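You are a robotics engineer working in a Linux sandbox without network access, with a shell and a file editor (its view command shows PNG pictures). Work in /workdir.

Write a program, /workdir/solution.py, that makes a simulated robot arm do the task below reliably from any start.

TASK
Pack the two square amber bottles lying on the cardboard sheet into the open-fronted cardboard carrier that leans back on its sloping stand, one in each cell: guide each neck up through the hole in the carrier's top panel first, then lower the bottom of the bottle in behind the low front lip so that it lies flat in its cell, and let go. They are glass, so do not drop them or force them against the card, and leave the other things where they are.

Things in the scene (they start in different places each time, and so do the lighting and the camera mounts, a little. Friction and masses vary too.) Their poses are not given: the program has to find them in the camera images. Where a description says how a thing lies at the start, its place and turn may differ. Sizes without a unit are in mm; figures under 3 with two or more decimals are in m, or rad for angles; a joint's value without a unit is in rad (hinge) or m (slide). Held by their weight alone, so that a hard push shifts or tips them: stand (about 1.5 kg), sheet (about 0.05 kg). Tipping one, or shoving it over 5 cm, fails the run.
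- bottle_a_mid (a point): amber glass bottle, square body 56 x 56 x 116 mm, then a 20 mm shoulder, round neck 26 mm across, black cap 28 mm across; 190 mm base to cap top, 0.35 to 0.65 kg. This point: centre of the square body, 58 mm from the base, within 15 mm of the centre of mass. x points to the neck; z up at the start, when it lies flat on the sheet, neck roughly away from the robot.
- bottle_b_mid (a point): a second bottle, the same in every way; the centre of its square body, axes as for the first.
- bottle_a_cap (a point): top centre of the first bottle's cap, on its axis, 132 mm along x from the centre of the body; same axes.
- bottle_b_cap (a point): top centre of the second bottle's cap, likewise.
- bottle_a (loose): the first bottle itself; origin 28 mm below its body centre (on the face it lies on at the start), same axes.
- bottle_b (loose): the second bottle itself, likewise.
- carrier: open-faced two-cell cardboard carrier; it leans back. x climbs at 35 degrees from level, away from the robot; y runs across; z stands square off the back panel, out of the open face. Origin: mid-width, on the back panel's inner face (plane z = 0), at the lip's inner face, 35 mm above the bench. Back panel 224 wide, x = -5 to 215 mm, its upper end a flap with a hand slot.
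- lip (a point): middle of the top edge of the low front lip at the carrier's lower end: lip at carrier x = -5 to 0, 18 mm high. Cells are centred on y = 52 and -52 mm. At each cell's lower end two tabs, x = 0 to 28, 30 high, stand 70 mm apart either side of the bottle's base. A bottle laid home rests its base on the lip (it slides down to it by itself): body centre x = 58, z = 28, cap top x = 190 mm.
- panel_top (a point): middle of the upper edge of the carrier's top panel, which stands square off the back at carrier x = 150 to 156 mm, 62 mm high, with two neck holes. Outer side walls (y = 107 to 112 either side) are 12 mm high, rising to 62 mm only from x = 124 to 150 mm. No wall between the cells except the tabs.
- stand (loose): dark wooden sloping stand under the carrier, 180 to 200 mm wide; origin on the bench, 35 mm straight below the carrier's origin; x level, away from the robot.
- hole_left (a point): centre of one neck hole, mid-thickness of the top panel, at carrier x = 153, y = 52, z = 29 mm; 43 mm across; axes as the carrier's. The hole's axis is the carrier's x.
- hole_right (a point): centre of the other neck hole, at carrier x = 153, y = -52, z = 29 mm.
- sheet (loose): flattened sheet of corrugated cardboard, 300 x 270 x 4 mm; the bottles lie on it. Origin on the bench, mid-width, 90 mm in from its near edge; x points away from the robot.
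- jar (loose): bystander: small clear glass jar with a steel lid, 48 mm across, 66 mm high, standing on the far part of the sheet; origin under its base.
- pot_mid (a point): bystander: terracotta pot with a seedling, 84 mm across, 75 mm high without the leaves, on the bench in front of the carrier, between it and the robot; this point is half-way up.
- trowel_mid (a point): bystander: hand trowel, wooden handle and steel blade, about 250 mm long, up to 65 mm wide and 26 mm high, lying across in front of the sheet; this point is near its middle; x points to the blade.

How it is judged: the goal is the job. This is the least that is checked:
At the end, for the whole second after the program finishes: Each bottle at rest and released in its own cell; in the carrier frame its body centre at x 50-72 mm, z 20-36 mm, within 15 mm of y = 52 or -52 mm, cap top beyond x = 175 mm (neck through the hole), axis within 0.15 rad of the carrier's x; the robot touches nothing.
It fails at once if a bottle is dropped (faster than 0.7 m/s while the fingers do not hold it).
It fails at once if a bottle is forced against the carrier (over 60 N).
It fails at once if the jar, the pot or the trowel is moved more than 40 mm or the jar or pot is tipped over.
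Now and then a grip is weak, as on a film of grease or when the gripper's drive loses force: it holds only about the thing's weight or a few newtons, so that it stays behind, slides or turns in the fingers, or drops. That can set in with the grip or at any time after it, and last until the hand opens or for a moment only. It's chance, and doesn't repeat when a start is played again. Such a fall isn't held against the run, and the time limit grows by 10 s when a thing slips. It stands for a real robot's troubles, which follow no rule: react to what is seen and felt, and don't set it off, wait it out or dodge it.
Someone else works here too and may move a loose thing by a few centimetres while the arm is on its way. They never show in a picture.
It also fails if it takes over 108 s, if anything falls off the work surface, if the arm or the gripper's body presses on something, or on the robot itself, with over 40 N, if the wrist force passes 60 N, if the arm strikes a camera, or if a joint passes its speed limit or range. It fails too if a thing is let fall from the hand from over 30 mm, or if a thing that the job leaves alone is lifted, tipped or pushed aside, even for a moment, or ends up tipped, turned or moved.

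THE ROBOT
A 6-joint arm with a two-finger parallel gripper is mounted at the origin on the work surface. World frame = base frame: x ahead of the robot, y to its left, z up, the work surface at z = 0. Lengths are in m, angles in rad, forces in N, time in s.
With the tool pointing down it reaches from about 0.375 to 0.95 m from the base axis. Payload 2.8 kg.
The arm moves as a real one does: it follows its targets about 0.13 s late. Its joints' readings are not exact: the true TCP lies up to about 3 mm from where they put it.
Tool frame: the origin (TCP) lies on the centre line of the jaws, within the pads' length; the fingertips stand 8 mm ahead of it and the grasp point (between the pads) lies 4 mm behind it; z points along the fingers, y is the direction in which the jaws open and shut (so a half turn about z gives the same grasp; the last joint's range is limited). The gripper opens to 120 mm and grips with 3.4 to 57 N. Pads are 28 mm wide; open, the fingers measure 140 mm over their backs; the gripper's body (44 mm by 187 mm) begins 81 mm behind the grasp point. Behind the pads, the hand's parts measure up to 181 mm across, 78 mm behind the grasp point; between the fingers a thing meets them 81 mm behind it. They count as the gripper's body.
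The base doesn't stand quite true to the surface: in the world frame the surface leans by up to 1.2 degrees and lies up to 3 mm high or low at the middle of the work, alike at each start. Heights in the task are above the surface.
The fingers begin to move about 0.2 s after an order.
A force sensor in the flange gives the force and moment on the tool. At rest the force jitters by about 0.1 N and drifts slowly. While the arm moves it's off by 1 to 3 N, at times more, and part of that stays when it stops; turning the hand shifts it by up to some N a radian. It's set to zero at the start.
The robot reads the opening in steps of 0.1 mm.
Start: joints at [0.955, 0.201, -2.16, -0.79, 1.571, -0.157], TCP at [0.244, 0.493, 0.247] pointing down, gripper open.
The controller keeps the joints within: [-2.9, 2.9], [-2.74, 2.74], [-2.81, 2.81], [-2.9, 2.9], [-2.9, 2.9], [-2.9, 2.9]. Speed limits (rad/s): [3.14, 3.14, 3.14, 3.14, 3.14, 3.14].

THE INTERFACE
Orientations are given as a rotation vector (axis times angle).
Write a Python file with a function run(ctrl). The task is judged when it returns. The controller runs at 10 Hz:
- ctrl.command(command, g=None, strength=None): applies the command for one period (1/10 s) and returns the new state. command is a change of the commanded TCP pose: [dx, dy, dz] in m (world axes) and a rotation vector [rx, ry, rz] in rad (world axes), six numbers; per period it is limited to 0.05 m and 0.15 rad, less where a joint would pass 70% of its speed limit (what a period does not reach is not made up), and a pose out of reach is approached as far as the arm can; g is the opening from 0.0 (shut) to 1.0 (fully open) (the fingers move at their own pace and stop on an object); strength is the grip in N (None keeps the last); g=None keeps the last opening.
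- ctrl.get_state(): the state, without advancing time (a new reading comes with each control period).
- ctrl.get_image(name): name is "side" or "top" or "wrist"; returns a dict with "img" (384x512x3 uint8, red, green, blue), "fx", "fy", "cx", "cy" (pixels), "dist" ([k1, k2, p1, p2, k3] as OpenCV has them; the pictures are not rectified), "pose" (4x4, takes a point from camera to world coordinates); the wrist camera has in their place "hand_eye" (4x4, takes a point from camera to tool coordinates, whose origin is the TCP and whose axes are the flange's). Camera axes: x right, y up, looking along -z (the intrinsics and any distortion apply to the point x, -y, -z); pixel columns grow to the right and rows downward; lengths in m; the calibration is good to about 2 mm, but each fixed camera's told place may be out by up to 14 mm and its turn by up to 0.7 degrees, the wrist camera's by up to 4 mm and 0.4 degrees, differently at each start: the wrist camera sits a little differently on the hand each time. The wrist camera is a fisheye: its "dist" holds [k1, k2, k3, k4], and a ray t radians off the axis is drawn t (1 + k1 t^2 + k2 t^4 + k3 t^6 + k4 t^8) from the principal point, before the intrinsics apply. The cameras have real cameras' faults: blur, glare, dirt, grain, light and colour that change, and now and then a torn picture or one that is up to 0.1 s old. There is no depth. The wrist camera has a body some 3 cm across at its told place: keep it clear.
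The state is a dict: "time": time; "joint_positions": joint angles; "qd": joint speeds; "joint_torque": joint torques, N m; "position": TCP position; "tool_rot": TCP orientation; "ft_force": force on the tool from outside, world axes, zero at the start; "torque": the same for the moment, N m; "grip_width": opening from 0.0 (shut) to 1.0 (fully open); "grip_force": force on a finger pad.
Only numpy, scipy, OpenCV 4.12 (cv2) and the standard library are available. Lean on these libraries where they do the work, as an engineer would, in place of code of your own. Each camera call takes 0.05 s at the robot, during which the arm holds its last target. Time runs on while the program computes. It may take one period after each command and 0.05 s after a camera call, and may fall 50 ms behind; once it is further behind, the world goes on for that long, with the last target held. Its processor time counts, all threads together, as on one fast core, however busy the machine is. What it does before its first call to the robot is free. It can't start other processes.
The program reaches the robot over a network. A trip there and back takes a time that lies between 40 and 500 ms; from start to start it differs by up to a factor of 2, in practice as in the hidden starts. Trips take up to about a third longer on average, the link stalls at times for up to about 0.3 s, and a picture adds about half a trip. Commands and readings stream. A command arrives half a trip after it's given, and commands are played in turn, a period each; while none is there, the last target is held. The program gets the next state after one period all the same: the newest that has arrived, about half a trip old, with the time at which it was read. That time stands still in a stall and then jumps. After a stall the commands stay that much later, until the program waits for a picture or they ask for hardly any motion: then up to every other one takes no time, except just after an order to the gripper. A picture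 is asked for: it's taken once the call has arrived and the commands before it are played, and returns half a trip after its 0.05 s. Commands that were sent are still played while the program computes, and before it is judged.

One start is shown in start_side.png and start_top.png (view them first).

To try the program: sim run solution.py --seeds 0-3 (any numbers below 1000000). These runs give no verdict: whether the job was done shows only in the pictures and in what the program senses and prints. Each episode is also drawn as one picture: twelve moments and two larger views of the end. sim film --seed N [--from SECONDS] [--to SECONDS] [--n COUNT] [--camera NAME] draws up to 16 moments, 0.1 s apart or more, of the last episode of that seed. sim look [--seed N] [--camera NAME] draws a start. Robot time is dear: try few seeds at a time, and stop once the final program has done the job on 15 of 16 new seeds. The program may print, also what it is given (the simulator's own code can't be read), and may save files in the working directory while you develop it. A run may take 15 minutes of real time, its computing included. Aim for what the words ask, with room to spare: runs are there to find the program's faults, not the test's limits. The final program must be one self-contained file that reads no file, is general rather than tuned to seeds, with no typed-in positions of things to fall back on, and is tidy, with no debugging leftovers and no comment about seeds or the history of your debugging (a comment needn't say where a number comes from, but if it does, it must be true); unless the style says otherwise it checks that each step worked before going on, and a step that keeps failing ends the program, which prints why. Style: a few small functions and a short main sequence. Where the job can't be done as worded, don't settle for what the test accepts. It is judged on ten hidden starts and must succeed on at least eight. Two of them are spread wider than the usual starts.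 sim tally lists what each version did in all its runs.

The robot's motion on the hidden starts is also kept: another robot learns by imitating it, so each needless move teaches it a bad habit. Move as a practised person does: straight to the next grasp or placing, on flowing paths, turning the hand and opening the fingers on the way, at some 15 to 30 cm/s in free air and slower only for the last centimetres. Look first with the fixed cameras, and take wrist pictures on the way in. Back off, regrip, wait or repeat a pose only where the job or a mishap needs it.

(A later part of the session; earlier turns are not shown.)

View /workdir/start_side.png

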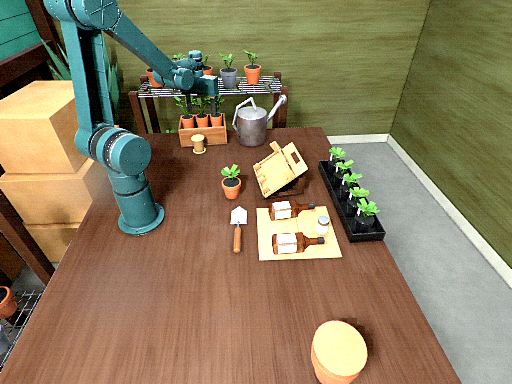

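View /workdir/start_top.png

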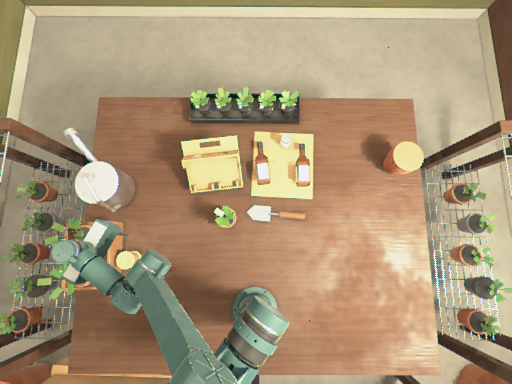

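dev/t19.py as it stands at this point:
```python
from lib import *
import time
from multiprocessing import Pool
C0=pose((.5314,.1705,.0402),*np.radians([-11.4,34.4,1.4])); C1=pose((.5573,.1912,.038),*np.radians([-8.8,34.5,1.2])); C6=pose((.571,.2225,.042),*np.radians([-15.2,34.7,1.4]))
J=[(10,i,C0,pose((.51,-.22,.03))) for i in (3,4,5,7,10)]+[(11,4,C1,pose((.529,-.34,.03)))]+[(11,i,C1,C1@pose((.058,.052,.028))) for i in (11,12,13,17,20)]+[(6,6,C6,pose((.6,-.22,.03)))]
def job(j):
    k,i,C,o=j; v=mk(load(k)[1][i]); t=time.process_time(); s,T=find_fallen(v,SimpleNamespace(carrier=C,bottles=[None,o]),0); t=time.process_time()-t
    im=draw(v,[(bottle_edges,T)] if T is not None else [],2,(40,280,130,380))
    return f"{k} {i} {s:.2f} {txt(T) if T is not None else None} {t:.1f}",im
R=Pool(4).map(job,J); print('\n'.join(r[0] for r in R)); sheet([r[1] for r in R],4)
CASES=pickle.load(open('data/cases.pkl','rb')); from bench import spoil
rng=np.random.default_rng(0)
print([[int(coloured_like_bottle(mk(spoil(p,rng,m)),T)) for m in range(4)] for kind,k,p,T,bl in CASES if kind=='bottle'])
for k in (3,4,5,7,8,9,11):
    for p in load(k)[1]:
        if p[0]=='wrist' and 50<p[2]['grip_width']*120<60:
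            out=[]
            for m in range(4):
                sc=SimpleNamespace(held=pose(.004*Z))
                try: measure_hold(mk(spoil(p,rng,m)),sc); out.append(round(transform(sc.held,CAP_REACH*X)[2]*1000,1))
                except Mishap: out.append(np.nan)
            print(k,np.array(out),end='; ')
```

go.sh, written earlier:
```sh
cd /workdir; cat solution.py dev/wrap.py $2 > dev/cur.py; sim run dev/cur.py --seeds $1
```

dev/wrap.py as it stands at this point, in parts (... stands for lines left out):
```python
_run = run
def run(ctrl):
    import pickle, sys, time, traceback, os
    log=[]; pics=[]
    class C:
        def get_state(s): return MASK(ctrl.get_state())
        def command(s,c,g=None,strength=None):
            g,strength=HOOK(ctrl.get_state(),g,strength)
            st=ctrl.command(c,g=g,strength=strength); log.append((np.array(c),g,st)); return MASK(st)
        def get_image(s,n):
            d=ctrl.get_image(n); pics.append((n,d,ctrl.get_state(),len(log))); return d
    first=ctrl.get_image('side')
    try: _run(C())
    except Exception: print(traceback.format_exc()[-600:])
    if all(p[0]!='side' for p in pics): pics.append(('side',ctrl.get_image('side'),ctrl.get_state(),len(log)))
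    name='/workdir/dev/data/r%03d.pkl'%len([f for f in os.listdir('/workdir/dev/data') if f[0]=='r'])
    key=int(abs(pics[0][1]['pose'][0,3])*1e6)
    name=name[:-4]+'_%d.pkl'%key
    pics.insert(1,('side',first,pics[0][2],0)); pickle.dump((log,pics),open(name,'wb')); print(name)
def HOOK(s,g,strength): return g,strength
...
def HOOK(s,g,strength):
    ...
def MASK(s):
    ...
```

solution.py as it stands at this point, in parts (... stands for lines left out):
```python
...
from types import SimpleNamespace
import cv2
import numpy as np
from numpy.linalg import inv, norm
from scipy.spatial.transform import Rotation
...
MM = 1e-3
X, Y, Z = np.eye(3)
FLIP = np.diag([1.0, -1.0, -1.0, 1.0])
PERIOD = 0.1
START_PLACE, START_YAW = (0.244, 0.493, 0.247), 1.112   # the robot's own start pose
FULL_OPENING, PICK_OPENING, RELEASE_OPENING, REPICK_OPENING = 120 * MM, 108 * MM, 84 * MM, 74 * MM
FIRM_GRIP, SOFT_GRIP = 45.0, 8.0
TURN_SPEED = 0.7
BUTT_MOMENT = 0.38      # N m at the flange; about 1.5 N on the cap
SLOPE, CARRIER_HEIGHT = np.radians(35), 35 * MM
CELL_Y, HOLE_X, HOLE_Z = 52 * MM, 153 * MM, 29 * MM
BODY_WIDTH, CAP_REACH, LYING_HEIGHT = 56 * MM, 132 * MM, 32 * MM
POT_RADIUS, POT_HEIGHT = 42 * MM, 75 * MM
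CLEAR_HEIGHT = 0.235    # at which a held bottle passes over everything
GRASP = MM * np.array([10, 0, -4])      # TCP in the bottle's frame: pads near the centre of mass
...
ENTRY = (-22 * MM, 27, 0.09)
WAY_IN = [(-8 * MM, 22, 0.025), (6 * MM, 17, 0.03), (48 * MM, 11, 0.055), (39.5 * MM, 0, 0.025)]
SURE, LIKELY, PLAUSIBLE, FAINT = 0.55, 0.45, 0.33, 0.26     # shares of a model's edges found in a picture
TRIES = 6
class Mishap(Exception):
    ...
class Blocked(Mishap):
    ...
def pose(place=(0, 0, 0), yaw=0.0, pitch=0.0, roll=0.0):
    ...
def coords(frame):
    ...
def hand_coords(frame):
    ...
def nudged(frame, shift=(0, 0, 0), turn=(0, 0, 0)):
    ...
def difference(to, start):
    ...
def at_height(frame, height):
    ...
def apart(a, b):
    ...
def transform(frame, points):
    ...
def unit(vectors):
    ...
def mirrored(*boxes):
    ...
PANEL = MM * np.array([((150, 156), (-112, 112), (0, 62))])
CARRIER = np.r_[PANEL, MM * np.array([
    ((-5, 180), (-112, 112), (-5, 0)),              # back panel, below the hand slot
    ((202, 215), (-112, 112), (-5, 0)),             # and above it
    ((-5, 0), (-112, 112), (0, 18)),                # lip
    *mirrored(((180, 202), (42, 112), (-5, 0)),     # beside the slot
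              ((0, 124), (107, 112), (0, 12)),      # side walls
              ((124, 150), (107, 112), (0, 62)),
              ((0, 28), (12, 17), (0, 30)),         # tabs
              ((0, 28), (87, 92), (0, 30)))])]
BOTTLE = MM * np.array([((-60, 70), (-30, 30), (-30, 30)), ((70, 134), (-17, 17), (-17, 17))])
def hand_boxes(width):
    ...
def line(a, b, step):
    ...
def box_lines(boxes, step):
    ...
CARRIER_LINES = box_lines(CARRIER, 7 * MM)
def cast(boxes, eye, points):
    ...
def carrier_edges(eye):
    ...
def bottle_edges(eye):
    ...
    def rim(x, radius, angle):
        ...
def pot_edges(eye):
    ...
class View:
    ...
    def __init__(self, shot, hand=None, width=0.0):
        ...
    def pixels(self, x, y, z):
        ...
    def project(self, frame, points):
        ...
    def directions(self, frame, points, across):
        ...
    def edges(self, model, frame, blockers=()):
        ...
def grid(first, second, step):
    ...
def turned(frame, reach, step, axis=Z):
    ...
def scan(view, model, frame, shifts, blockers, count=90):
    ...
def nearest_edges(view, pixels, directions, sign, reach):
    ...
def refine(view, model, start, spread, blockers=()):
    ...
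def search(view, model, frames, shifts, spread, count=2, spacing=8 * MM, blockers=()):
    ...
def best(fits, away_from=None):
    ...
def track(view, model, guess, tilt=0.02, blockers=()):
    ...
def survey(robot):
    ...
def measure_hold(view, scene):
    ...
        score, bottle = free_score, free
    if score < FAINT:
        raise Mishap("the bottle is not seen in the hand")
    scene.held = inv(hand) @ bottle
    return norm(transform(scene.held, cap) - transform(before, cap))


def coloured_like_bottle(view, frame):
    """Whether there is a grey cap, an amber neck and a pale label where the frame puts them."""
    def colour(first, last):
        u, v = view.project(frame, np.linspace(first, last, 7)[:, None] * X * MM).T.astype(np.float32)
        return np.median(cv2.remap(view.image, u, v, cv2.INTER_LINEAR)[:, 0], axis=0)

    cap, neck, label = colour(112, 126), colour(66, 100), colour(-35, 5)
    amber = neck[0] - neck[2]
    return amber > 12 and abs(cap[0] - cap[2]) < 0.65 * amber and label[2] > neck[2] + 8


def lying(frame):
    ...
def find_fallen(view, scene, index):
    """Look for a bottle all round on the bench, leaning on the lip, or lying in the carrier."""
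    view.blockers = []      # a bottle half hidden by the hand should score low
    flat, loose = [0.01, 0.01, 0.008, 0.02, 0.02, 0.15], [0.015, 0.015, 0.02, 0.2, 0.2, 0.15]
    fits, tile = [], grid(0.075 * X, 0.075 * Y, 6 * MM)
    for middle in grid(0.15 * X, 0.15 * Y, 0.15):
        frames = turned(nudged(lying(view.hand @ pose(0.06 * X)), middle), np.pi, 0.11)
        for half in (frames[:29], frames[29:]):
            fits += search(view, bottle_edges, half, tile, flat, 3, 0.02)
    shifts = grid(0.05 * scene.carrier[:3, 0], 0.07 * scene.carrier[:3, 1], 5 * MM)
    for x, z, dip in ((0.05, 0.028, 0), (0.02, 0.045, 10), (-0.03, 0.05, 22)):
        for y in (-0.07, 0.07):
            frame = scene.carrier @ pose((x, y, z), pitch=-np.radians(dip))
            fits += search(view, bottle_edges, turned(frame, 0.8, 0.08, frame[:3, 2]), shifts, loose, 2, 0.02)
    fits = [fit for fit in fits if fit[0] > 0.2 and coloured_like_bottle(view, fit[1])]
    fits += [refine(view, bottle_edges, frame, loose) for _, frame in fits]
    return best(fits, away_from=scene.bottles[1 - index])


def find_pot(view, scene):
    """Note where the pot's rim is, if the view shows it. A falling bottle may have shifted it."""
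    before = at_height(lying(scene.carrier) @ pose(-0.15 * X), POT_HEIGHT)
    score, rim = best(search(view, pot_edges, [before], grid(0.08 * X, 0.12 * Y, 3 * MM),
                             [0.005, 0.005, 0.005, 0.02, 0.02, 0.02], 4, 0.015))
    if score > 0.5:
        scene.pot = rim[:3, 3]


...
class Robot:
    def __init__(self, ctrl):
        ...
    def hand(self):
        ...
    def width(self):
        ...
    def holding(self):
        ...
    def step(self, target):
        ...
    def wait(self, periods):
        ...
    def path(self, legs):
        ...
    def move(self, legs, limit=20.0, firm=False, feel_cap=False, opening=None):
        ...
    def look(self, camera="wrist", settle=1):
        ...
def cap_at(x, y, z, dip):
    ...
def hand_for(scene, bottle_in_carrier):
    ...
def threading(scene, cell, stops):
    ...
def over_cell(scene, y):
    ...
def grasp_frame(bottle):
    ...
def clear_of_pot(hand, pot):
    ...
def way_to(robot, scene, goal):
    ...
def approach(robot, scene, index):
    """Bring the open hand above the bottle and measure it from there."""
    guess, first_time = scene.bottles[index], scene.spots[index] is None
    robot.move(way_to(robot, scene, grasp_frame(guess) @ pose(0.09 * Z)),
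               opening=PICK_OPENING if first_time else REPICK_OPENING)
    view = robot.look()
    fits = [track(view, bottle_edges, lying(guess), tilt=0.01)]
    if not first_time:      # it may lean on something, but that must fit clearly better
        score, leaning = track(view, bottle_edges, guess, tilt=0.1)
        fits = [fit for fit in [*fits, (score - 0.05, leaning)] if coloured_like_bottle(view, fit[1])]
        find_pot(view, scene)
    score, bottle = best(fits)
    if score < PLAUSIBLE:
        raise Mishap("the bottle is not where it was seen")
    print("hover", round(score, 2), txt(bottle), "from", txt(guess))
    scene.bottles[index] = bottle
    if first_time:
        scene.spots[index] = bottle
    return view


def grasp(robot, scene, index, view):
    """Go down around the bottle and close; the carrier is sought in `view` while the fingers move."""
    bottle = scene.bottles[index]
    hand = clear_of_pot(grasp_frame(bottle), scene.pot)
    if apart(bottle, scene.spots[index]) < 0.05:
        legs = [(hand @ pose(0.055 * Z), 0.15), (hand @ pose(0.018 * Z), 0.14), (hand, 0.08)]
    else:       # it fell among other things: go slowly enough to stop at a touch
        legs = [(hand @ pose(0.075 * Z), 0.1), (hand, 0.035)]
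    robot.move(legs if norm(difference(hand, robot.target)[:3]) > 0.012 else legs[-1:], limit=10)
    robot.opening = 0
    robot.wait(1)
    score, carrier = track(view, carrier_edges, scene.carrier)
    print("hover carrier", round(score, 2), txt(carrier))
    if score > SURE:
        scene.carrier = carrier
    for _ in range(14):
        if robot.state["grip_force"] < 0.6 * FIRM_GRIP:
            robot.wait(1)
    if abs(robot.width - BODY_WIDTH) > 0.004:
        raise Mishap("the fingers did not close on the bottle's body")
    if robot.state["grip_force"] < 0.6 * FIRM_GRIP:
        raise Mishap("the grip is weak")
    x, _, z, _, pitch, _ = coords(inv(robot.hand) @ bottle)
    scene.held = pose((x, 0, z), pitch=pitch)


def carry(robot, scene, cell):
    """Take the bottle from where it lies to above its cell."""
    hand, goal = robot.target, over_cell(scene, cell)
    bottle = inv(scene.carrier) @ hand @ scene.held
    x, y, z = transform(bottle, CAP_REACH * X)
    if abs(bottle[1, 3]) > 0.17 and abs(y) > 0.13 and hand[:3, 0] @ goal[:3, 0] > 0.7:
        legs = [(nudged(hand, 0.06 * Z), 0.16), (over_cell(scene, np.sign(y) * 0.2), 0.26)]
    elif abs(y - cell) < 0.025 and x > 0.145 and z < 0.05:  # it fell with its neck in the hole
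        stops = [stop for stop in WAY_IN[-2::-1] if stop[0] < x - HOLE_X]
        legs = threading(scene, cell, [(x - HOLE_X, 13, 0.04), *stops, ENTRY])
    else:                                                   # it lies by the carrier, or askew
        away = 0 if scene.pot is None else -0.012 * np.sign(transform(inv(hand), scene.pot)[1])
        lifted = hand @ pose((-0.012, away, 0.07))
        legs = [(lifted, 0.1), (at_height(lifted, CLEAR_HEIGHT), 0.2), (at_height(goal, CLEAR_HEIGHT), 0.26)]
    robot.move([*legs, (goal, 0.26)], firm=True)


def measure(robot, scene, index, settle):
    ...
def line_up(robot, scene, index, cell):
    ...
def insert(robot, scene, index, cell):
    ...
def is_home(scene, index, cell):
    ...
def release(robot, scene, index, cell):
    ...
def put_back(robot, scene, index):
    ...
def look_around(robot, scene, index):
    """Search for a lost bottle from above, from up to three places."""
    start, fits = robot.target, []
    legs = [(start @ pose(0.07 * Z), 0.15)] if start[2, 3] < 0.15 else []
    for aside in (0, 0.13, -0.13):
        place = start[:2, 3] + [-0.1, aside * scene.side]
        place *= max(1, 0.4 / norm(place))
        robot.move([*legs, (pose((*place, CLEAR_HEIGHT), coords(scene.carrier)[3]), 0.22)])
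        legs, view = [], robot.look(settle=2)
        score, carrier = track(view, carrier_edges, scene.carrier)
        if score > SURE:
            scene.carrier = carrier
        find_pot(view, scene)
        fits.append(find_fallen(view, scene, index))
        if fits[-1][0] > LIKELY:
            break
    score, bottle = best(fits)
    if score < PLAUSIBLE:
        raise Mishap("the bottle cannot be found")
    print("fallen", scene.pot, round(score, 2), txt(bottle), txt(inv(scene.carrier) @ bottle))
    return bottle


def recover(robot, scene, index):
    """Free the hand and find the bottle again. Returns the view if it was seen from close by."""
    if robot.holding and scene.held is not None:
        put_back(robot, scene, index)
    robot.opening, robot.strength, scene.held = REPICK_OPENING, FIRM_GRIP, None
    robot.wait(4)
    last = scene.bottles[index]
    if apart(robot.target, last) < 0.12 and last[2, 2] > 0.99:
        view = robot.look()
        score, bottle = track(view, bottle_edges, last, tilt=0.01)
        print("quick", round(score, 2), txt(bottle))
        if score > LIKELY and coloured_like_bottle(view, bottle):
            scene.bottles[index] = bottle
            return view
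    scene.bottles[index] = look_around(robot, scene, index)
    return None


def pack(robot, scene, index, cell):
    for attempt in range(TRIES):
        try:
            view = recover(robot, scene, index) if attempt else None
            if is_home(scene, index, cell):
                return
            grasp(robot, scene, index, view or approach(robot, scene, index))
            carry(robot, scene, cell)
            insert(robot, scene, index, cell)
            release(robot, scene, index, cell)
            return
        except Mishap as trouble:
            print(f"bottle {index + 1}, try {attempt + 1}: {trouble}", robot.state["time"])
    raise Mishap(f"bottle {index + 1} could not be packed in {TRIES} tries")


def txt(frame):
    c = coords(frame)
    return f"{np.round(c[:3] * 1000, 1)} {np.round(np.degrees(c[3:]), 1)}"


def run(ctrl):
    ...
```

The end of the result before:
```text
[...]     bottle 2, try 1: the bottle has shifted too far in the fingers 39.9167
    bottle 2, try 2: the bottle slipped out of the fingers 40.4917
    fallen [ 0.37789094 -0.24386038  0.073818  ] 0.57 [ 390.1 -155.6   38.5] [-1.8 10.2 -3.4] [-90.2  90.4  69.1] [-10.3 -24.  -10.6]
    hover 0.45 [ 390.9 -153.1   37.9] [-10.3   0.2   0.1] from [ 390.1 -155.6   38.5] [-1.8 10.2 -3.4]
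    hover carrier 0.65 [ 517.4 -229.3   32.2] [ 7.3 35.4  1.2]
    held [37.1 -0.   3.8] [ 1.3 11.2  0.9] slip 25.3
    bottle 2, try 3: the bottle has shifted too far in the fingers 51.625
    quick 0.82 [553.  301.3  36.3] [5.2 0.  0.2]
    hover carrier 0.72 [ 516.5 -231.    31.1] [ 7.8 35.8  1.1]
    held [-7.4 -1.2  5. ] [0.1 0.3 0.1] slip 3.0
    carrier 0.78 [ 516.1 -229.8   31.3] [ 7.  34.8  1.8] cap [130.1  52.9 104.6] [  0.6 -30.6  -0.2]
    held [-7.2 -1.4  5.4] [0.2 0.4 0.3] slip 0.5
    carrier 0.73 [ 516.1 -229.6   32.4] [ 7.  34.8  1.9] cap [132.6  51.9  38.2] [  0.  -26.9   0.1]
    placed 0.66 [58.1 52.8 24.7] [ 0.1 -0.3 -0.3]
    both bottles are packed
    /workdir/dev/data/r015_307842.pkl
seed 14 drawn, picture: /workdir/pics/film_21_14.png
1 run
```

```bash
cd /workdir; sim film --seed 11 --from 27.5 --to 35 --n 6 --camera top
```

View /workdir/pics/film_20_11.png

```text
picture: /workdir/pics/part_3_11.png
```

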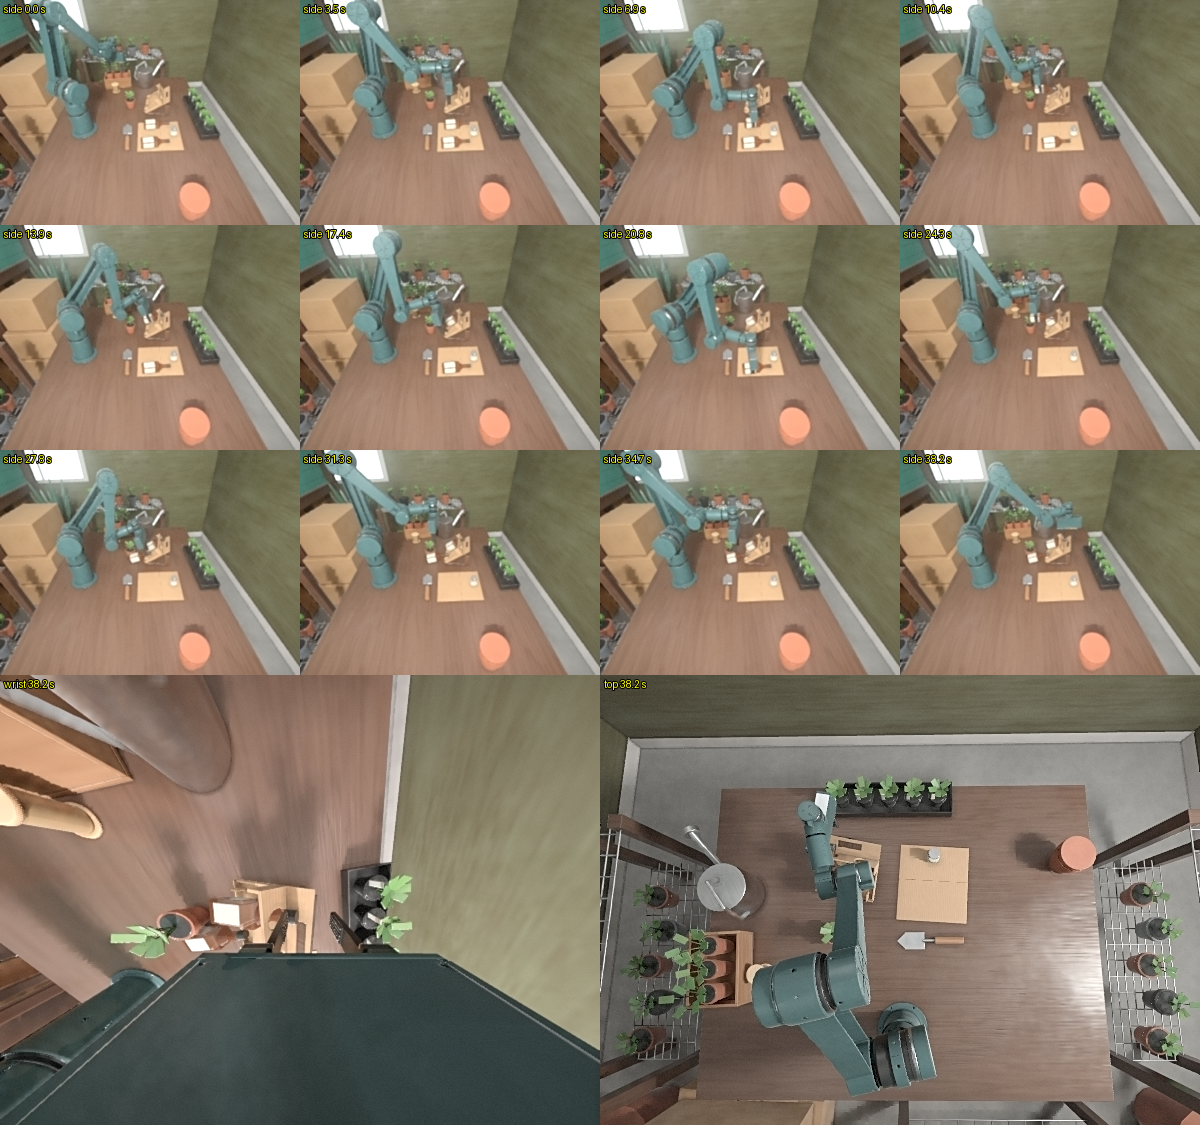

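```bash
cd /workdir; python3 - <<'E'
exec(open('dev/ed.py').read())
between("    shifts = grid(0.05 * scene.carrier","def find_pot",'''    for x, z, dip in ((0.05, 0.028, 0), (0.02, 0.045, 10), (-0.04, 0.052, 18), (-0.09, 0.068, 23)):
        for y in (-0.07, 0.07):
            frame = scene.carrier @ pose((x, y, z), pitch=-np.radians(dip))
            shifts = grid(0.04 * frame[:3, 0], 0.07 * frame[:3, 1], 5 * MM)
            fits += search(view, bottle_edges, turned(frame, 0.8, 0.08, frame[:3, 2]), shifts, loose, 3, 0.02)
    fits = [fit for fit in fits if fit[0] > 0.2 and believable(view, scene, fit[1])]
    fits += [refine(view, bottle_edges, frame, loose) for _, frame in fits]
    return best(fits, away_from=scene.bottles[1 - index])


''')
between("def coloured_like_bottle","def lying",'''def believable(view, scene, frame):
    """Whether a bottle could lie there: not under the carrier, with a grey cap, an amber neck and a pale label."""
    def axis(first, last):
        return np.linspace(first, last, 7)[:, None] * X * MM

    def colour(points):
        u, v = view.project(frame, points).T.astype(np.float32)
        return np.median(cv2.remap(view.image, u, v, cv2.INTER_LINEAR)[:, 0], axis=0)

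    x, y, z = transform(inv(scene.carrier) @ frame, axis(-50, 110)).T
    if np.any((x > 0.015) & (abs(y) < 0.115) & (z < 0.005)):
        return False
    cap, neck, label = colour(axis(112, 126)), colour(axis(66, 100)), colour(axis(-35, 5))
    amber = neck[0] - neck[2]
    return amber > 10 and abs(cap[0] - cap[2]) < 0.7 * amber and label[2] > neck[2] + 5


''')
s=s.replace("coloured_like_bottle(view, ","believable(view, scene, ")
rep("if fits[-1][0] > LIKELY:","if fits[-1][0] > SURE:")
rep('''    score, bottle = best(fits)
    if score < PLAUSIBLE:
        raise Mishap("the bottle cannot''','''    score, bottle = best(fits)
    if score < 0.4:
        raise Mishap("the bottle cannot''')
save()
w=open('dev/wrap.py').read()
w=w.replace("len(log))); return d","len(log)))\n            if PLAN: pickle.dump(pics[-1],open('/workdir/dev/data/last_%02d.pkl'%len(pics),'wb'))\n            return d")
open('dev/wrap.py','w').write(w)
E
cd dev; OMP_NUM_THREADS=1 python3 t19.py 2>&1| head -12; cd ..; bash dev/go.sh 11 dev/h2.py
```

```text
10 3 0.47 [429.4 114.8  47.9] [-113.1   -5.1  -13.7] 1.7
10 4 0.46 [428.1 112.3  45. ] [-113.3   -4.2  -12.5] 1.6
10 5 0.40 [239.6 406.9  31.5] [144.5   0.6   6.6] 1.9
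10 7 0.32 [399.5 223.7  39. ] [-57.5  -0.1   1. ] 1.7
10 10 0.50 [417.4 105.7  26.1] [-110.     0.8   -0.4] 1.7
11 4 0.74 [455.4 104.8  30.5] [-37.4  -2.   -2.1] 1.6
11 11 0.34 [662.3 -84.   34.2] [-92.3  -3.2   7.6] 1.7
11 12 0.47 [410.1  55.8  30.1] [37.1 -0.   0.1] 1.8
11 13 0.68 [411.6  49.9  28.9] [37.5 -0.6  4.5] 1.6
11 17 0.71 [ 478.5 -323.7   31. ] [169.5  -1.1   1.4] 1.6
11 20 0.35 [ 380.9 -212.1   34.5] [-157.8    0.5    0.4] 1.7
6 6 0.58 [482.5 266.   57.3] [-15.5  19.8   1.2] 1.7
seed 11: ran (48.38 s, 4.18 s of it while the program computed)
  peaks (forces smoothed over 0.04 s; joint_speed as a share of its limit): {'wrist_N': 5.88, 'joint_speed': 0.68}
  printed:
    top [474.7 210.3  35.2] [-11.2  35.    0. ]
    hover 0.79 [495.2 -39.3  29.3] [-0.3  0.1 -0. ] from [480.8 -35.   32. ] [ 0.8 -0.   0. ]
    hover carrier 0.72 [485.8 205.5  37.5] [-11.3  34.1   0.6]
    held [-8.3 -1.7  4.7] [ 0.3 -0.   0.1] slip 1.7
    carrier 0.72 [485.2 207.9  38. ] [-11.2  34.5   0.7] cap [132.2  47.4  99.8] [  0.2 -32.3   0.2]
    held [-8.2 -1.9  4.8] [ 0.4 -0.   0.1] slip 0.1
    carrier 0.69 [486.3 206.7  38.1] [-11.4  34.7   0.8] cap [131.9  53.4  39.3] [  0.2 -27.2   0. ]
    placed 0.66 [58.9 52.4 25. ] [ 0.1  0.  -0. ]
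    hover 0.8 [ 471.3 -214.    25.6] [ 1. -0. -0.] from [ 451.4 -205.2   32. ] [ 0.5 -0.   0. ]
    hover carrier 0.74 [486.  201.8  37.5] [-11.2  33.9   0.4]
    held [-8.  -1.8  5.3] [0.3 0.2 0.2] slip 2.5
    carrier 0.74 [485.4 207.3  36.8] [-11.5  34.4   0.3] cap [134.5 -58.8 101.2] [  0.8 -32.2   0.7]
    held [-7.9 -1.7  5.8] [0.4 0.1 0.3] slip 0.4
    carrier 0.69 [486.7 206.7  37.1] [-11.5  34.6   0.7] cap [132.1 -50.9  39.6] [ -0.1 -27.2  -0.2]
    INJECT drop 27.0
    bottle 2, try 1: the bottle slipped out of the fingers 27.925
    fallen [0.33605876 0.24290655 0.0770945 ] 0.65 [358.1 168.3  44. ] [-8.9 11.1  1.8] [-93.6 -62.3  70.3] [  2.6 -23.2   3. ]
    hover 0.6 [359.1 167.6  41.5] [-8.9 12.2  1.4] from [358.1 168.3  44. ] [-8.9 11.1  1.8]
    hover carrier 0.67 [486.7 206.4  37.8] [-11.7  35.1   0.5]
    held [-43.3  -1.1  -0.1] [-0.1  0.3  0.1] slip 1.9
    carrier 0.74 [489.2 207.1  38.4] [-11.6  34.8   0.8] cap [125.4 -55.  105. ] [ -0.3 -32.5  -0.5]
    held [-41.9  -1.1   0.8] [0.  0.4 0.1] slip 1.8
    carrier 0.64 [486.  206.9  37.5] [-11.6  34.6   0.7] cap [140.  -50.6  40.2] [  0.1 -27.1   0.2]
    placed 0.55 [ 59.1 -53.3  26.6] [-0.1 -0.7 -0.2]
    both bottles are packed
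    /workdir/dev/data/r016_286963.pkl
seed 11 drawn, picture: /workdir/pics/film_22_11.png
1 run
```

```bash
cd /workdir; cp solution.py dev/v2_debug.py; python3 - <<'E'
exec(open('dev/ed.py').read())
import re
rep('''    scene.bottles[index] = bottle
    if first_time:
        scene.spots[index] = bottle
''','''    scene.bottles[index] = bottle
''')
rep('''    bottle = scene.bottles[index]
    hand = clear_of_pot''','''    bottle = scene.bottles[index]
    if scene.spots[index] is None:
        scene.spots[index] = bottle
    hand = clear_of_pot''')
rep('''    elif abs(y - cell) < 0.025 and x > 0.145 and z < 0.05:  # it fell with its neck in the hole
        stops = [stop for stop in WAY_IN[-2::-1] if stop[0] < x - HOLE_X]
        legs = threading(scene, cell, [(x - HOLE_X, 13, 0.04), *stops, ENTRY])
    else:                                                   # it lies by the carrier, or askew
''','''    elif abs(abs(y) - CELL_Y) < 0.025 and x > 0.145 and z < 0.05:       # it fell with its neck in a hole
        hole, stops = np.sign(y) * CELL_Y, [stop for stop in WAY_IN[-2::-1] if stop[0] < x - HOLE_X]
        legs = [*threading(scene, hole, [(x - HOLE_X, 13, 0.04), *stops, ENTRY]), (over_cell(scene, hole), 0.1)]
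    else:                                                               # it lies by the carrier, or askew
''')
between("def txt(frame)","def run(","")
s=re.sub(r'^ *print\("(hover|hover carrier|held|carrier|placed|quick|fallen|top)",.*\n','',s,flags=re.M)
rep(', robot.state["time"])',')')
save()
E
sed -n '1,60p;290,800p' solution.py; wc solution.py; awk 'length>120' solution.py
```

```text
"""Pack two square bottles, neck first, into a leaning two-cell carrier.

Things are found by fitting edge models to the pictures: roughly with a fixed camera, exactly
with the wrist camera. The held bottle and the carrier are measured in one and the same wrist
picture, so the errors of the camera's mount and of the arm cancel at the hole.

A frame is a 4x4 matrix. The hand frame is the tool frame turned over: x towards the wrist
camera (and the bottle's neck), z up the fingers. A bottle's frame is at its body's centre.
"""
from types import SimpleNamespace

import cv2
import numpy as np
from numpy.linalg import inv, norm
from scipy.spatial.transform import Rotation

cv2.setNumThreads(1)

MM = 1e-3
X, Y, Z = np.eye(3)
FLIP = np.diag([1.0, -1.0, -1.0, 1.0])

PERIOD = 0.1
START_PLACE, START_YAW = (0.244, 0.493, 0.247), 1.112   # the robot's own start pose
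FULL_OPENING, PICK_OPENING, RELEASE_OPENING, REPICK_OPENING = 120 * MM, 108 * MM, 84 * MM, 74 * MM
FIRM_GRIP, SOFT_GRIP = 45.0, 8.0
TURN_SPEED = 0.7
BUTT_MOMENT = 0.38      # N m at the flange; about 1.5 N on the cap

SLOPE, CARRIER_HEIGHT = np.radians(35), 35 * MM
CELL_Y, HOLE_X, HOLE_Z = 52 * MM, 153 * MM, 29 * MM
BODY_WIDTH, CAP_REACH, LYING_HEIGHT = 56 * MM, 132 * MM, 32 * MM
POT_RADIUS, POT_HEIGHT = 42 * MM, 75 * MM
CLEAR_HEIGHT = 0.235    # at which a held bottle passes over everything
GRASP = MM * np.array([10, 0, -4])      # TCP in the bottle's frame: pads near the centre of mass

# The way in: (how far the cap's top is past the hole's centre, degrees by which the neck dips
# against the back panel, speed). The bottle starts nearly level to keep its base above the pot,
# and dips until its base is past the lip.
ENTRY = (-22 * MM, 27, 0.09)
WAY_IN = [(-8 * MM, 22, 0.025), (6 * MM, 17, 0.03), (48 * MM, 11, 0.055), (39.5 * MM, 0, 0.025)]

SURE, LIKELY, PLAUSIBLE, FAINT = 0.55, 0.45, 0.33, 0.26     # shares of a model's edges found in a picture
TRIES = 6


class Mishap(Exception):
    """A step did not work."""


class Blocked(Mishap):
    """A move met resistance and was taken back."""


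# ---------------------------------------------------------------- frames

def pose(place=(0, 0, 0), yaw=0.0, pitch=0.0, roll=0.0):
    """A frame; positive pitch raises its x axis."""
    frame = np.eye(4)
    frame[:3, :3] = Rotation.from_euler("ZYX", [yaw, -pitch, roll]).as_matrix()
    """Offset, polarity and clarity of the picture's edge about `reach` pixels from each point."""
    steps = np.arange(-6, 6.1, 0.5)
    u, v = ((pixels[:, i, None] + directions[:, i, None] * steps).astype(np.float32) for i in (0, 1))
    profile = cv2.remap(view.image, u, v, cv2.INTER_LINEAR, borderMode=cv2.BORDER_REPLICATE)
    change = profile[:, 2:] - profile[:, :-2]
    rising = np.sign(change.sum(2))
    strength = norm(change, axis=2) / (np.sqrt(3) * view.noise) * np.where(rising * sign[:, None] < 0, 0.25, 1)
    before, middle, after = strength[:, :-2], strength[:, 1:-1], strength[:, 2:]
    crest = (middle >= before) & (middle > after)
    merit = crest * middle / (middle + 6) * np.exp(-0.3 * (steps[2:-2] / reach) ** 2)
    at = np.arange(len(pixels)), merit.argmax(1)
    bend = np.minimum(before[at] - 2 * middle[at] + after[at], -1e-6)
    offset = steps[2:-2][at[1]] + crest[at] * 0.25 * (before[at] - after[at]) / bend
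    return offset, rising[:, 1:-1][at], crest[at] * middle[at] ** 2 / (middle[at] ** 2 + 16)


def refine(view, model, start, spread, blockers=()):
    """Pull the model onto the picture's edges; returns (share of the outline found, frame).

    `spread` is how far the start may be off (shift and turn, world axes). A seventh unknown
    takes up bloom, which moves every edge towards its dark side.
    """
    stiffness = np.diag(1 / np.r_[spread, 0.5] ** 2)
    frame, bloom = start, 0.0
    for index, reach in enumerate((3, 2.5, 2, 1.5, 1.2, 1, 1)):
        if index % 3 == 0:
            points, across, sign = view.edges(model, frame, blockers)
            if np.count_nonzero(sign) < 30:
                return 0.0, start
        pixels, directions = view.project(frame, points), view.directions(frame, points, across)
        offset, rising, clarity = nearest_edges(view, pixels, directions, sign, reach)
        offset += bloom * rising
        weight = clarity / (1 + (offset / (0.6 * reach)) ** 2) * np.where(sign, 1, 0.5)
        moved = [view.project(nudged(frame, tiny[:3], tiny[3:]), points) for tiny in 1e-5 * np.eye(6)]
        jacobian = np.c_[((moved - pixels) * directions).sum(2).T / 1e-5, -rising]
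        pull = jacobian.T @ (weight * offset) - stiffness @ np.r_[difference(frame, start), bloom]
        step = np.linalg.solve(jacobian.T @ (jacobian * weight[:, None]) + stiffness, pull)
        frame, bloom = nudged(frame, step[:3], step[3:6]), bloom + step[6]
    return np.average(clarity * np.exp(-0.5 * offset ** 2), weights=np.where(sign, 1, 0.5)), frame


def search(view, model, frames, shifts, spread, count=2, spacing=8 * MM, blockers=()):
    """Scan the frames over the shifts and refine the `count` best places."""
    scores = np.array([scan(view, model, frame, shifts, blockers) for frame in frames])
    heights, fits = scores.max(0), []
    for _ in range(count):
        peak = heights.argmax()
        start = nudged(frames[scores[:, peak].argmax()], shifts[peak])
        fits.append(refine(view, model, start, spread, blockers))
        heights[norm(shifts - shifts[peak], axis=1) < spacing] = -1
    return fits


def best(fits, away_from=None):
    """The best fit, leaving out those that are really the bottle `away_from`."""
    if away_from is not None:
        fits = [fit for fit in fits if apart(fit[1], away_from) > 0.05]
    return max(fits, key=lambda fit: fit[0], default=(0.0, None))


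def track(view, model, guess, tilt=0.02, blockers=()):
    """Find a thing that may have been moved a few centimetres from where it was last seen."""
    spread = [0.01, 0.01, 0.008, tilt, tilt, 0.1]
    fits = search(view, model, turned(guess, 0.3, 0.06), grid(0.068 * X, 0.068 * Y, 4 * MM), spread, 3,
                  blockers=blockers)
    return best([refine(view, model, guess, spread, blockers), *fits])


def survey(robot):
    """Find the carrier and both bottles, the one nearer to it first, with a fixed camera."""
    area, flat = grid(0.18 * X, 0.24 * Y, 6 * MM), [0.01, 0.01, 0.001, 0.001, 0.001, 0.1]
    for camera in ("top", "top", "side"):
        view = robot.look(camera)
        score, carrier = best(
            fit for y in (-0.23, 0.23) for fit in
            search(view, carrier_edges, turned(pose((0.56, y, CARRIER_HEIGHT), pitch=SLOPE), 0.42, 0.07),
                   area, flat, 1))
        other_half = pose((0.56, -0.23 * np.sign(carrier[1, 3]), LYING_HEIGHT))
        fits = search(view, bottle_edges, turned(other_half, 0.6, 0.1), area, flat, 5, 0.06)
        first = best(fits)
        second = best(fits, away_from=first[1])
        if min(score, second[0]) > PLAUSIBLE:
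            bottles = sorted((first[1], second[1]), key=lambda frame: abs(frame[1, 3] - carrier[1, 3]))
            side = np.sign(other_half[1, 3])
            return SimpleNamespace(carrier=carrier, bottles=bottles, spots=[None, None], side=side,
                                   held=None, pot=None)
    raise Mishap("the carrier and both bottles were not found in the fixed cameras' pictures")


def measure_hold(view, scene):
    """Update where the bottle sits in the hand; returns how far its cap is from where it was.

    Unless the picture shows a slip, the hold is taken to be close to what the grasp made it.
    """
    hand, before, cap = view.hand, scene.held, CAP_REACH * X
    score, bottle = refine(view, bottle_edges, hand @ before, [0.004, 0.003, 0.0015, 0.012, 0.012, 0.015])
    loose = [0.01, 0.005, 0.01, 0.02, 0.15, 0.03]
    frames = turned(hand @ pose((*before[:2, 3], -0.008)), 1.2, 0.12, hand[:3, 1])
    fits = search(view, bottle_edges, frames, grid(0.036 * hand[:3, 0], 0.02 * hand[:3, 2], 4 * MM), loose)
    _, start = best([*fits, refine(view, bottle_edges, bottle, loose)])
    free_score, free = refine(view, bottle_edges, start, loose)
    slip = max(norm(transform(free, cap) - transform(bottle, cap)), 0.5 * norm(free[:3, 3] - bottle[:3, 3]))
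    if slip > 0.003 and free_score > score + (0.01 if slip < 0.015 else 0.06):
        score, bottle = free_score, free
    if score < FAINT:
        raise Mishap("the bottle is not seen in the hand")
    scene.held = inv(hand) @ bottle
    return norm(transform(scene.held, cap) - transform(before, cap))


def believable(view, scene, frame):
    """Whether a bottle could lie there: not under the carrier, with a grey cap, an amber neck and a pale label."""
    def axis(first, last):
        return np.linspace(first, last, 7)[:, None] * X * MM

    def colour(points):
        u, v = view.project(frame, points).T.astype(np.float32)
        return np.median(cv2.remap(view.image, u, v, cv2.INTER_LINEAR)[:, 0], axis=0)

    x, y, z = transform(inv(scene.carrier) @ frame, axis(-50, 110)).T
    if np.any((x > 0.015) & (abs(y) < 0.115) & (z < 0.005)):
        return False
    cap, neck, label = colour(axis(112, 126)), colour(axis(66, 100)), colour(axis(-35, 5))
    amber = neck[0] - neck[2]
    return amber > 10 and abs(cap[0] - cap[2]) < 0.7 * amber and label[2] > neck[2] + 5


def lying(frame):
    return pose((*frame[:2, 3], LYING_HEIGHT), coords(frame)[3])


def find_fallen(view, scene, index):
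    """Look for a bottle all round on the bench, leaning on the lip, or lying in the carrier."""
    view.blockers = []      # a bottle half hidden by the hand should score low
    flat, loose = [0.01, 0.01, 0.008, 0.02, 0.02, 0.15], [0.015, 0.015, 0.02, 0.2, 0.2, 0.15]
    fits, tile = [], grid(0.075 * X, 0.075 * Y, 6 * MM)
    for middle in grid(0.15 * X, 0.15 * Y, 0.15):
        frames = turned(nudged(lying(view.hand @ pose(0.06 * X)), middle), np.pi, 0.11)
        for half in (frames[:29], frames[29:]):
            fits += search(view, bottle_edges, half, tile, flat, 3, 0.02)
    for x, z, dip in ((0.05, 0.028, 0), (0.02, 0.045, 10), (-0.04, 0.052, 18), (-0.09, 0.068, 23)):
        for y in (-0.07, 0.07):
            frame = scene.carrier @ pose((x, y, z), pitch=-np.radians(dip))
            shifts = grid(0.04 * frame[:3, 0], 0.07 * frame[:3, 1], 5 * MM)
            fits += search(view, bottle_edges, turned(frame, 0.8, 0.08, frame[:3, 2]), shifts, loose, 3, 0.02)
    fits = [fit for fit in fits if fit[0] > 0.2 and believable(view, scene, fit[1])]
    fits += [refine(view, bottle_edges, frame, loose) for _, frame in fits]
    return best(fits, away_from=scene.bottles[1 - index])


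def find_pot(view, scene):
    """Note where the pot's rim is, if the view shows it. A falling bottle may have shifted it."""
    before = at_height(lying(scene.carrier) @ pose(-0.15 * X), POT_HEIGHT)
    score, rim = best(search(view, pot_edges, [before], grid(0.08 * X, 0.12 * Y, 3 * MM),
                             [0.005, 0.005, 0.005, 0.02, 0.02, 0.02], 4, 0.015))
    if score > 0.5:
        scene.pot = rim[:3, 3]


# ---------------------------------------------------------------- moving

class Robot:
    def __init__(self, ctrl):
        self.ctrl, self.state = ctrl, ctrl.get_state()
        self.target = pose(START_PLACE, START_YAW)
        self.opening, self.strength = FULL_OPENING, FIRM_GRIP

    @property
    def hand(self):
        return nudged(np.eye(4), self.state["position"], self.state["tool_rot"]) @ FLIP

    @property
    def width(self):
        return self.state["grip_width"] * FULL_OPENING

    @property
    def holding(self):
        return self.opening == 0 and self.width > BODY_WIDTH - 0.008

    def step(self, target):
        change = difference(target, self.target)
        self.state = self.ctrl.command(change, g=self.opening / FULL_OPENING, strength=self.strength)
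        self.target = target

    def wait(self, periods):
        for _ in range(periods):
            self.step(self.target)

    def path(self, legs):
        """One target per period through the (frame, speed) legs, corners and ends rounded off."""
        keys = np.array([hand_coords(self.target)] + [hand_coords(frame) for frame, _ in legs])
        spans = np.diff(keys, axis=0)
        travel = norm(spans[:, :3], axis=1) / [speed for _, speed in legs]
        times = np.r_[0, np.cumsum(np.maximum(travel, norm(spans[:, 3:], axis=1) / TURN_SPEED) + 1e-6)]
        ticks = np.linspace(0, times[-1], int(np.ceil(times[-1] / PERIOD)) + 1)
        window = np.array([1, 2, 3, 2, 1]) / 9
        steps = [np.convolve(np.diff(np.interp(ticks, times, key)), window) for key in keys.T]
        return [pose(point[:3], *point[3:]) for point in keys[0] + np.cumsum(steps, axis=1).T]

    def move(self, legs, limit=20.0, firm=False, feel_cap=False, opening=None):
        """Follow the legs, minding the grip (and its force, if `firm`); a new `opening` is ordered half-way.

        The move is taken back if the force jumps by `limit` or, with `feel_cap`, if the cap butts
        against something. That shows in the moment: the stand slides at a force within the noise.
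        """
        path, holding = self.path(legs), self.holding
        trail, felt = [self.target], [np.r_[self.state["ft_force"], self.state["torque"]]]
        for target in path:
            if opening is not None and len(trail) > len(path) / 2:
                self.opening = opening
            advancing = difference(target, self.target)[:3] @ target[:3, 0] > MM
            self.step(target)
            if holding and not self.holding:
                raise Mishap("the bottle slipped out of the fingers")
            if firm and self.state["grip_force"] < 0.4 * FIRM_GRIP:
                raise Mishap("the grip has gone weak")
            felt.append(np.r_[self.state["ft_force"], self.state["torque"]])
            jump = felt[-1] - np.median(felt[-7:-1], axis=0)
            if norm(jump[:3]) > limit or (feel_cap and advancing and jump[3:] @ target[:3, 1] > BUTT_MOMENT):
                for earlier in reversed(trail):
                    self.step(earlier)
                raise Blocked("the hand met resistance")
            trail.append(target)

    def look(self, camera="wrist", settle=1):
        if camera != "wrist":
            return View(self.ctrl.get_image(camera))
        self.wait(settle)
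        shot = self.ctrl.get_image(camera)
        self.state = self.ctrl.get_state()
        lag = norm(difference(self.hand, self.target) * [1, 1, 1, 0.2, 0.2, 0.2])
        if lag > (0.003 if self.holding and settle >= 3 else 0.01):
            self.target = self.hand     # the controller must have cut a command short
        return View(shot, self.hand, self.width)


def cap_at(x, y, z, dip):
    """A bottle's frame in the carrier's, from its cap's top and the dip of its neck in degrees."""
    return pose((x, y, z), pitch=-np.radians(dip)) @ pose(-CAP_REACH * X)


def hand_for(scene, bottle_in_carrier):
    return scene.carrier @ bottle_in_carrier @ inv(scene.held)


def threading(scene, cell, stops):
    """Legs that keep the bottle's axis through the centre of the cell's hole."""
    return [(hand_for(scene, cap_at(HOLE_X, cell, HOLE_Z, dip) @ pose(depth * X)), speed)
            for depth, dip, speed in stops]


def over_cell(scene, y):
    """Where the held bottle clears the whole carrier, even if that has been moved a little."""
    return hand_for(scene, cap_at(0.130, y, 0.102, 32))


def grasp_frame(bottle):
    """The hand around the bottle's body, on whichever face is uppermost."""
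    x, y, z, yaw, pitch, roll = hand_coords(bottle)
    roll = (roll + np.pi / 4) % (np.pi / 2) - np.pi / 4
    return pose((x, y, z), yaw, np.clip(pitch, -0.7, 0.7), np.clip(roll, -0.4, 0.4)) @ pose(GRASP)


def clear_of_pot(hand, pot):
    """Slide a grasp along the bottle's body until the fingers pass the pot's rim, as far as they can."""
    if pot is None:
        return hand
    x, y, _ = transform(inv(hand), pot)
    slides = MM * np.array([0, 12, 22, 32, -12, -24, -36, -46])
    gaps = np.hypot(np.maximum(abs(x - slides) - 0.014, 0), max(abs(y) - REPICK_OPENING / 2 - 0.013, 0)) - POT_RADIUS
    return hand @ pose(slides[np.argmax(np.minimum(gaps, 0.008))] * X)


def way_to(robot, scene, goal):
    """Legs for the empty hand: sideways out of the carrier, or in an arc above everything."""
    here, there = hand_coords(robot.target), hand_coords(goal)
    if norm(transform(inv(scene.carrier), here[:3]) - [0.06, 0, 0.03]) < 0.08:
        out = robot.target @ pose(0.08 * Z)
        aside = out[:3, 3] + scene.side * 0.24 * scene.carrier[:3, 1]
        return [(out, 0.16), (pose(aside, here[3], 0.2), 0.28), (goal, 0.25)]
    middle = unit(unit(here[:2]) + unit(there[:2])) * (norm(here[:2]) + norm(there[:2])) / 2
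    near = 0.25 * middle + 0.75 * there[:2]
    return [(pose((*middle, here[2]), (here[3] + there[3]) / 2), 0.3),
            (pose((*near, min(here[2], 0.21)), there[3]), 0.3), (goal, 0.22)]


# ---------------------------------------------------------------- the job

def approach(robot, scene, index):
    """Bring the open hand above the bottle and measure it from there."""
    guess, first_time = scene.bottles[index], scene.spots[index] is None
    robot.move(way_to(robot, scene, grasp_frame(guess) @ pose(0.09 * Z)),
               opening=PICK_OPENING if first_time else REPICK_OPENING)
    view = robot.look()
    fits = [track(view, bottle_edges, lying(guess), tilt=0.01)]
    if not first_time:      # it may lean on something, but that must fit clearly better
        score, leaning = track(view, bottle_edges, guess, tilt=0.1)
        fits = [fit for fit in [*fits, (score - 0.05, leaning)] if believable(view, scene, fit[1])]
        find_pot(view, scene)
    score, bottle = best(fits)
    if score < PLAUSIBLE:
        raise Mishap("the bottle is not where it was seen")
    scene.bottles[index] = bottle
    return view


def grasp(robot, scene, index, view):
    """Go down around the bottle and close; the carrier is sought in `view` while the fingers move."""
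    bottle = scene.bottles[index]
    if scene.spots[index] is None:
        scene.spots[index] = bottle
    hand = clear_of_pot(grasp_frame(bottle), scene.pot)
    if apart(bottle, scene.spots[index]) < 0.05:
        legs = [(hand @ pose(0.055 * Z), 0.15), (hand @ pose(0.018 * Z), 0.14), (hand, 0.08)]
    else:       # it fell among other things: go slowly enough to stop at a touch
        legs = [(hand @ pose(0.075 * Z), 0.1), (hand, 0.035)]
    robot.move(legs if norm(difference(hand, robot.target)[:3]) > 0.012 else legs[-1:], limit=10)
    robot.opening = 0
    robot.wait(1)
    score, carrier = track(view, carrier_edges, scene.carrier)
    if score > SURE:
        scene.carrier = carrier
    for _ in range(14):
        if robot.state["grip_force"] < 0.6 * FIRM_GRIP:
            robot.wait(1)
    if abs(robot.width - BODY_WIDTH) > 0.004:
        raise Mishap("the fingers did not close on the bottle's body")
    if robot.state["grip_force"] < 0.6 * FIRM_GRIP:
        raise Mishap("the grip is weak")
    x, _, z, _, pitch, _ = coords(inv(robot.hand) @ bottle)
    scene.held = pose((x, 0, z), pitch=pitch)


def carry(robot, scene, cell):
    """Take the bottle from where it lies to above its cell."""
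    hand, goal = robot.target, over_cell(scene, cell)
    bottle = inv(scene.carrier) @ hand @ scene.held
    x, y, z = transform(bottle, CAP_REACH * X)
    if abs(bottle[1, 3]) > 0.17 and abs(y) > 0.13 and hand[:3, 0] @ goal[:3, 0] > 0.7:
        legs = [(nudged(hand, 0.06 * Z), 0.16), (over_cell(scene, np.sign(y) * 0.2), 0.26)]
    elif abs(abs(y) - CELL_Y) < 0.025 and x > 0.145 and z < 0.05:       # it fell with its neck in a hole
        hole, stops = np.sign(y) * CELL_Y, [stop for stop in WAY_IN[-2::-1] if stop[0] < x - HOLE_X]
        legs = [*threading(scene, hole, [(x - HOLE_X, 13, 0.04), *stops, ENTRY]), (over_cell(scene, hole), 0.1)]
    else:                                                               # it lies by the carrier, or askew
        away = 0 if scene.pot is None else -0.012 * np.sign(transform(inv(hand), scene.pot)[1])
        lifted = hand @ pose((-0.012, away, 0.07))
        legs = [(lifted, 0.1), (at_height(lifted, CLEAR_HEIGHT), 0.2), (at_height(goal, CLEAR_HEIGHT), 0.26)]
    robot.move([*legs, (goal, 0.26)], firm=True)


def measure(robot, scene, index, settle):
    """Measure the held bottle and the carrier in one picture; returns how far either has moved."""
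    view = robot.look(settle=settle)
    if not robot.holding:
        raise Mishap("the bottle slipped out of the fingers")
    slip = measure_hold(view, scene)
    x, _, z, _, pitch, _ = coords(scene.held)
    if not (-0.05 < x < 0.01 and z > -0.01 and -0.15 < pitch < 0.2):
        raise Mishap("the bottle has shifted too far in the fingers")
    blockers = [(view.hand @ scene.held, BOTTLE), (scene.bottles[1 - index], BOTTLE)]
    score, carrier = track(view, carrier_edges, scene.carrier, blockers=blockers)
    if score < PLAUSIBLE:
        raise Mishap("the carrier is not seen")
    shift = norm(transform(carrier, HOLE_X * X) - transform(scene.carrier, HOLE_X * X))
    scene.carrier = carrier
    return max(slip, shift)


def line_up(robot, scene, index, cell):
    """Keep the cap before the hole until two pictures in a row agree."""
    for _ in range(3):
        if measure(robot, scene, index, settle=3) < 0.005:
            return
        print("the bottle or the carrier has moved; aiming again")
        robot.move(threading(scene, cell, [ENTRY]), limit=10, firm=True)
    raise Mishap("the bottle does not keep still in the fingers")


def insert(robot, scene, index, cell):
    """Lower the cap past the top panel, pass the neck through the hole and lay the base in."""
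    measure(robot, scene, index, settle=1)
    past_panel = hand_for(scene, cap_at(0.130, cell, 0.088, 31))
    robot.move([(past_panel, 0.12), *threading(scene, cell, [ENTRY])], limit=10, firm=True)
    for _ in range(2):
        line_up(robot, scene, index, cell)
        try:
            robot.move(threading(scene, cell, WAY_IN), feel_cap=True)
            return
        except Blocked:
            print("the bottle met the card and was drawn back")
    raise Mishap("the neck does not go through the hole")


def is_home(scene, index, cell):
    x, y, z, yaw, pitch, _ = coords(inv(scene.carrier) @ scene.bottles[index])
    return 0.05 < x < 0.07 and abs(y - cell) < 0.012 and abs(z - 0.028) < 0.008 and max(abs(yaw), abs(pitch)) < 0.09


def release(robot, scene, index, cell):
    """Let go, and check that the bottle lies in its cell."""
    robot.wait(1)
    robot.opening = RELEASE_OPENING
    view = robot.look(settle=4)
    home = scene.carrier @ pose((0.059, cell, 0.028))
    score, scene.bottles[index] = refine(view, bottle_edges, home, [0.008, 0.006, 0.004, 0.03, 0.04, 0.04],
                                         [(scene.carrier, PANEL)])
    if score < FAINT or not is_home(scene, index, cell):
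        raise Mishap("the bottle does not lie in its cell")


def put_back(robot, scene, index):
    """Lay a badly held bottle down where it lay.

    It may hang neck down at any angle, so the hand comes down in an arc about the cap, with a soft
    grip in which the bottle turns flat as it lands.
    """
    hand = robot.target
    just_lifted = norm(difference(hand, scene.bottles[index])[:3]) < 0.07 and hand[2, 2] > 0.99
    spot = scene.bottles[index] if just_lifted else scene.spots[index] @ pose(-0.012 * X)
    along = scene.held[0, 3]
    down, radius = grasp_frame(spot) @ pose(-(along + GRASP[0]) * X), CAP_REACH + along
    arc = [down @ pose((radius * (1 - np.cos(angle)), 0, radius * np.sin(angle) - 0.008))
           for angle in np.radians([80, 60, 40, 20])]
    if just_lifted:
        arc = []
    else:
        legs = [(at_height(arc[0], CLEAR_HEIGHT - 0.02), 0.25), (nudged(arc[0], 0.04 * Z), 0.15)]
        if abs(transform(inv(scene.carrier), hand[:3, 3])[1]) < 0.19:
            beside = at_height(over_cell(scene, scene.side * 0.21), CLEAR_HEIGHT)
            legs = [(at_height(hand @ pose(-0.015 * X), CLEAR_HEIGHT), 0.18), (beside, 0.25), *legs]
        elif hand[2, 3] < 0.18:
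            legs = [(at_height(hand, CLEAR_HEIGHT - 0.02), 0.18), *legs]
        robot.move(legs)
    robot.strength = SOFT_GRIP
    robot.move([(frame, 0.09) for frame in arc] + [(down, 0.06)], limit=28)
    robot.wait(2)
    scene.bottles[index] = spot


def look_around(robot, scene, index):
    """Search for a lost bottle from above, from up to three places."""
    start, fits = robot.target, []
    legs = [(start @ pose(0.07 * Z), 0.15)] if start[2, 3] < 0.15 else []
    for aside in (0, 0.13, -0.13):
        place = start[:2, 3] + [-0.1, aside * scene.side]
        place *= max(1, 0.4 / norm(place))
        robot.move([*legs, (pose((*place, CLEAR_HEIGHT), coords(scene.carrier)[3]), 0.22)])
        legs, view = [], robot.look(settle=2)
        score, carrier = track(view, carrier_edges, scene.carrier)
        if score > SURE:
            scene.carrier = carrier
        find_pot(view, scene)
        fits.append(find_fallen(view, scene, index))
        if fits[-1][0] > SURE:
            break
    score, bottle = best(fits)
    if score < 0.4:
        raise Mishap("the bottle cannot be found")
    return bottle


def recover(robot, scene, index):
    """Free the hand and find the bottle again. Returns the view if it was seen from close by."""
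    if robot.holding and scene.held is not None:
        put_back(robot, scene, index)
    robot.opening, robot.strength, scene.held = REPICK_OPENING, FIRM_GRIP, None
    robot.wait(4)
    last = scene.bottles[index]
    if apart(robot.target, last) < 0.12 and last[2, 2] > 0.99:
        view = robot.look()
        score, bottle = track(view, bottle_edges, last, tilt=0.01)
        if score > LIKELY and believable(view, scene, bottle):
            scene.bottles[index] = bottle
            return view
    scene.bottles[index] = look_around(robot, scene, index)
    return None


def pack(robot, scene, index, cell):
    for attempt in range(TRIES):
        try:
            view = recover(robot, scene, index) if attempt else None
            if is_home(scene, index, cell):
                return
            grasp(robot, scene, index, view or approach(robot, scene, index))
            carry(robot, scene, cell)
            insert(robot, scene, index, cell)
            release(robot, scene, index, cell)
            return
        except Mishap as trouble:
            print(f"bottle {index + 1}, try {attempt + 1}: {trouble}")
    raise Mishap(f"bottle {index + 1} could not be packed in {TRIES} tries")


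def run(ctrl):
    robot = Robot(ctrl)
    try:
        scene = survey(robot)
        pack(robot, scene, 0, -scene.side * CELL_Y)     # the far cell first: no bottle passes over another
        pack(robot, scene, 1, scene.side * CELL_Y)
        robot.move([(robot.target @ pose(0.08 * Z), 0.16)])
        print("both bottles are packed")
    except Mishap as trouble:
        print(f"giving up: {trouble}")
  793  5096 37899 solution.py
```

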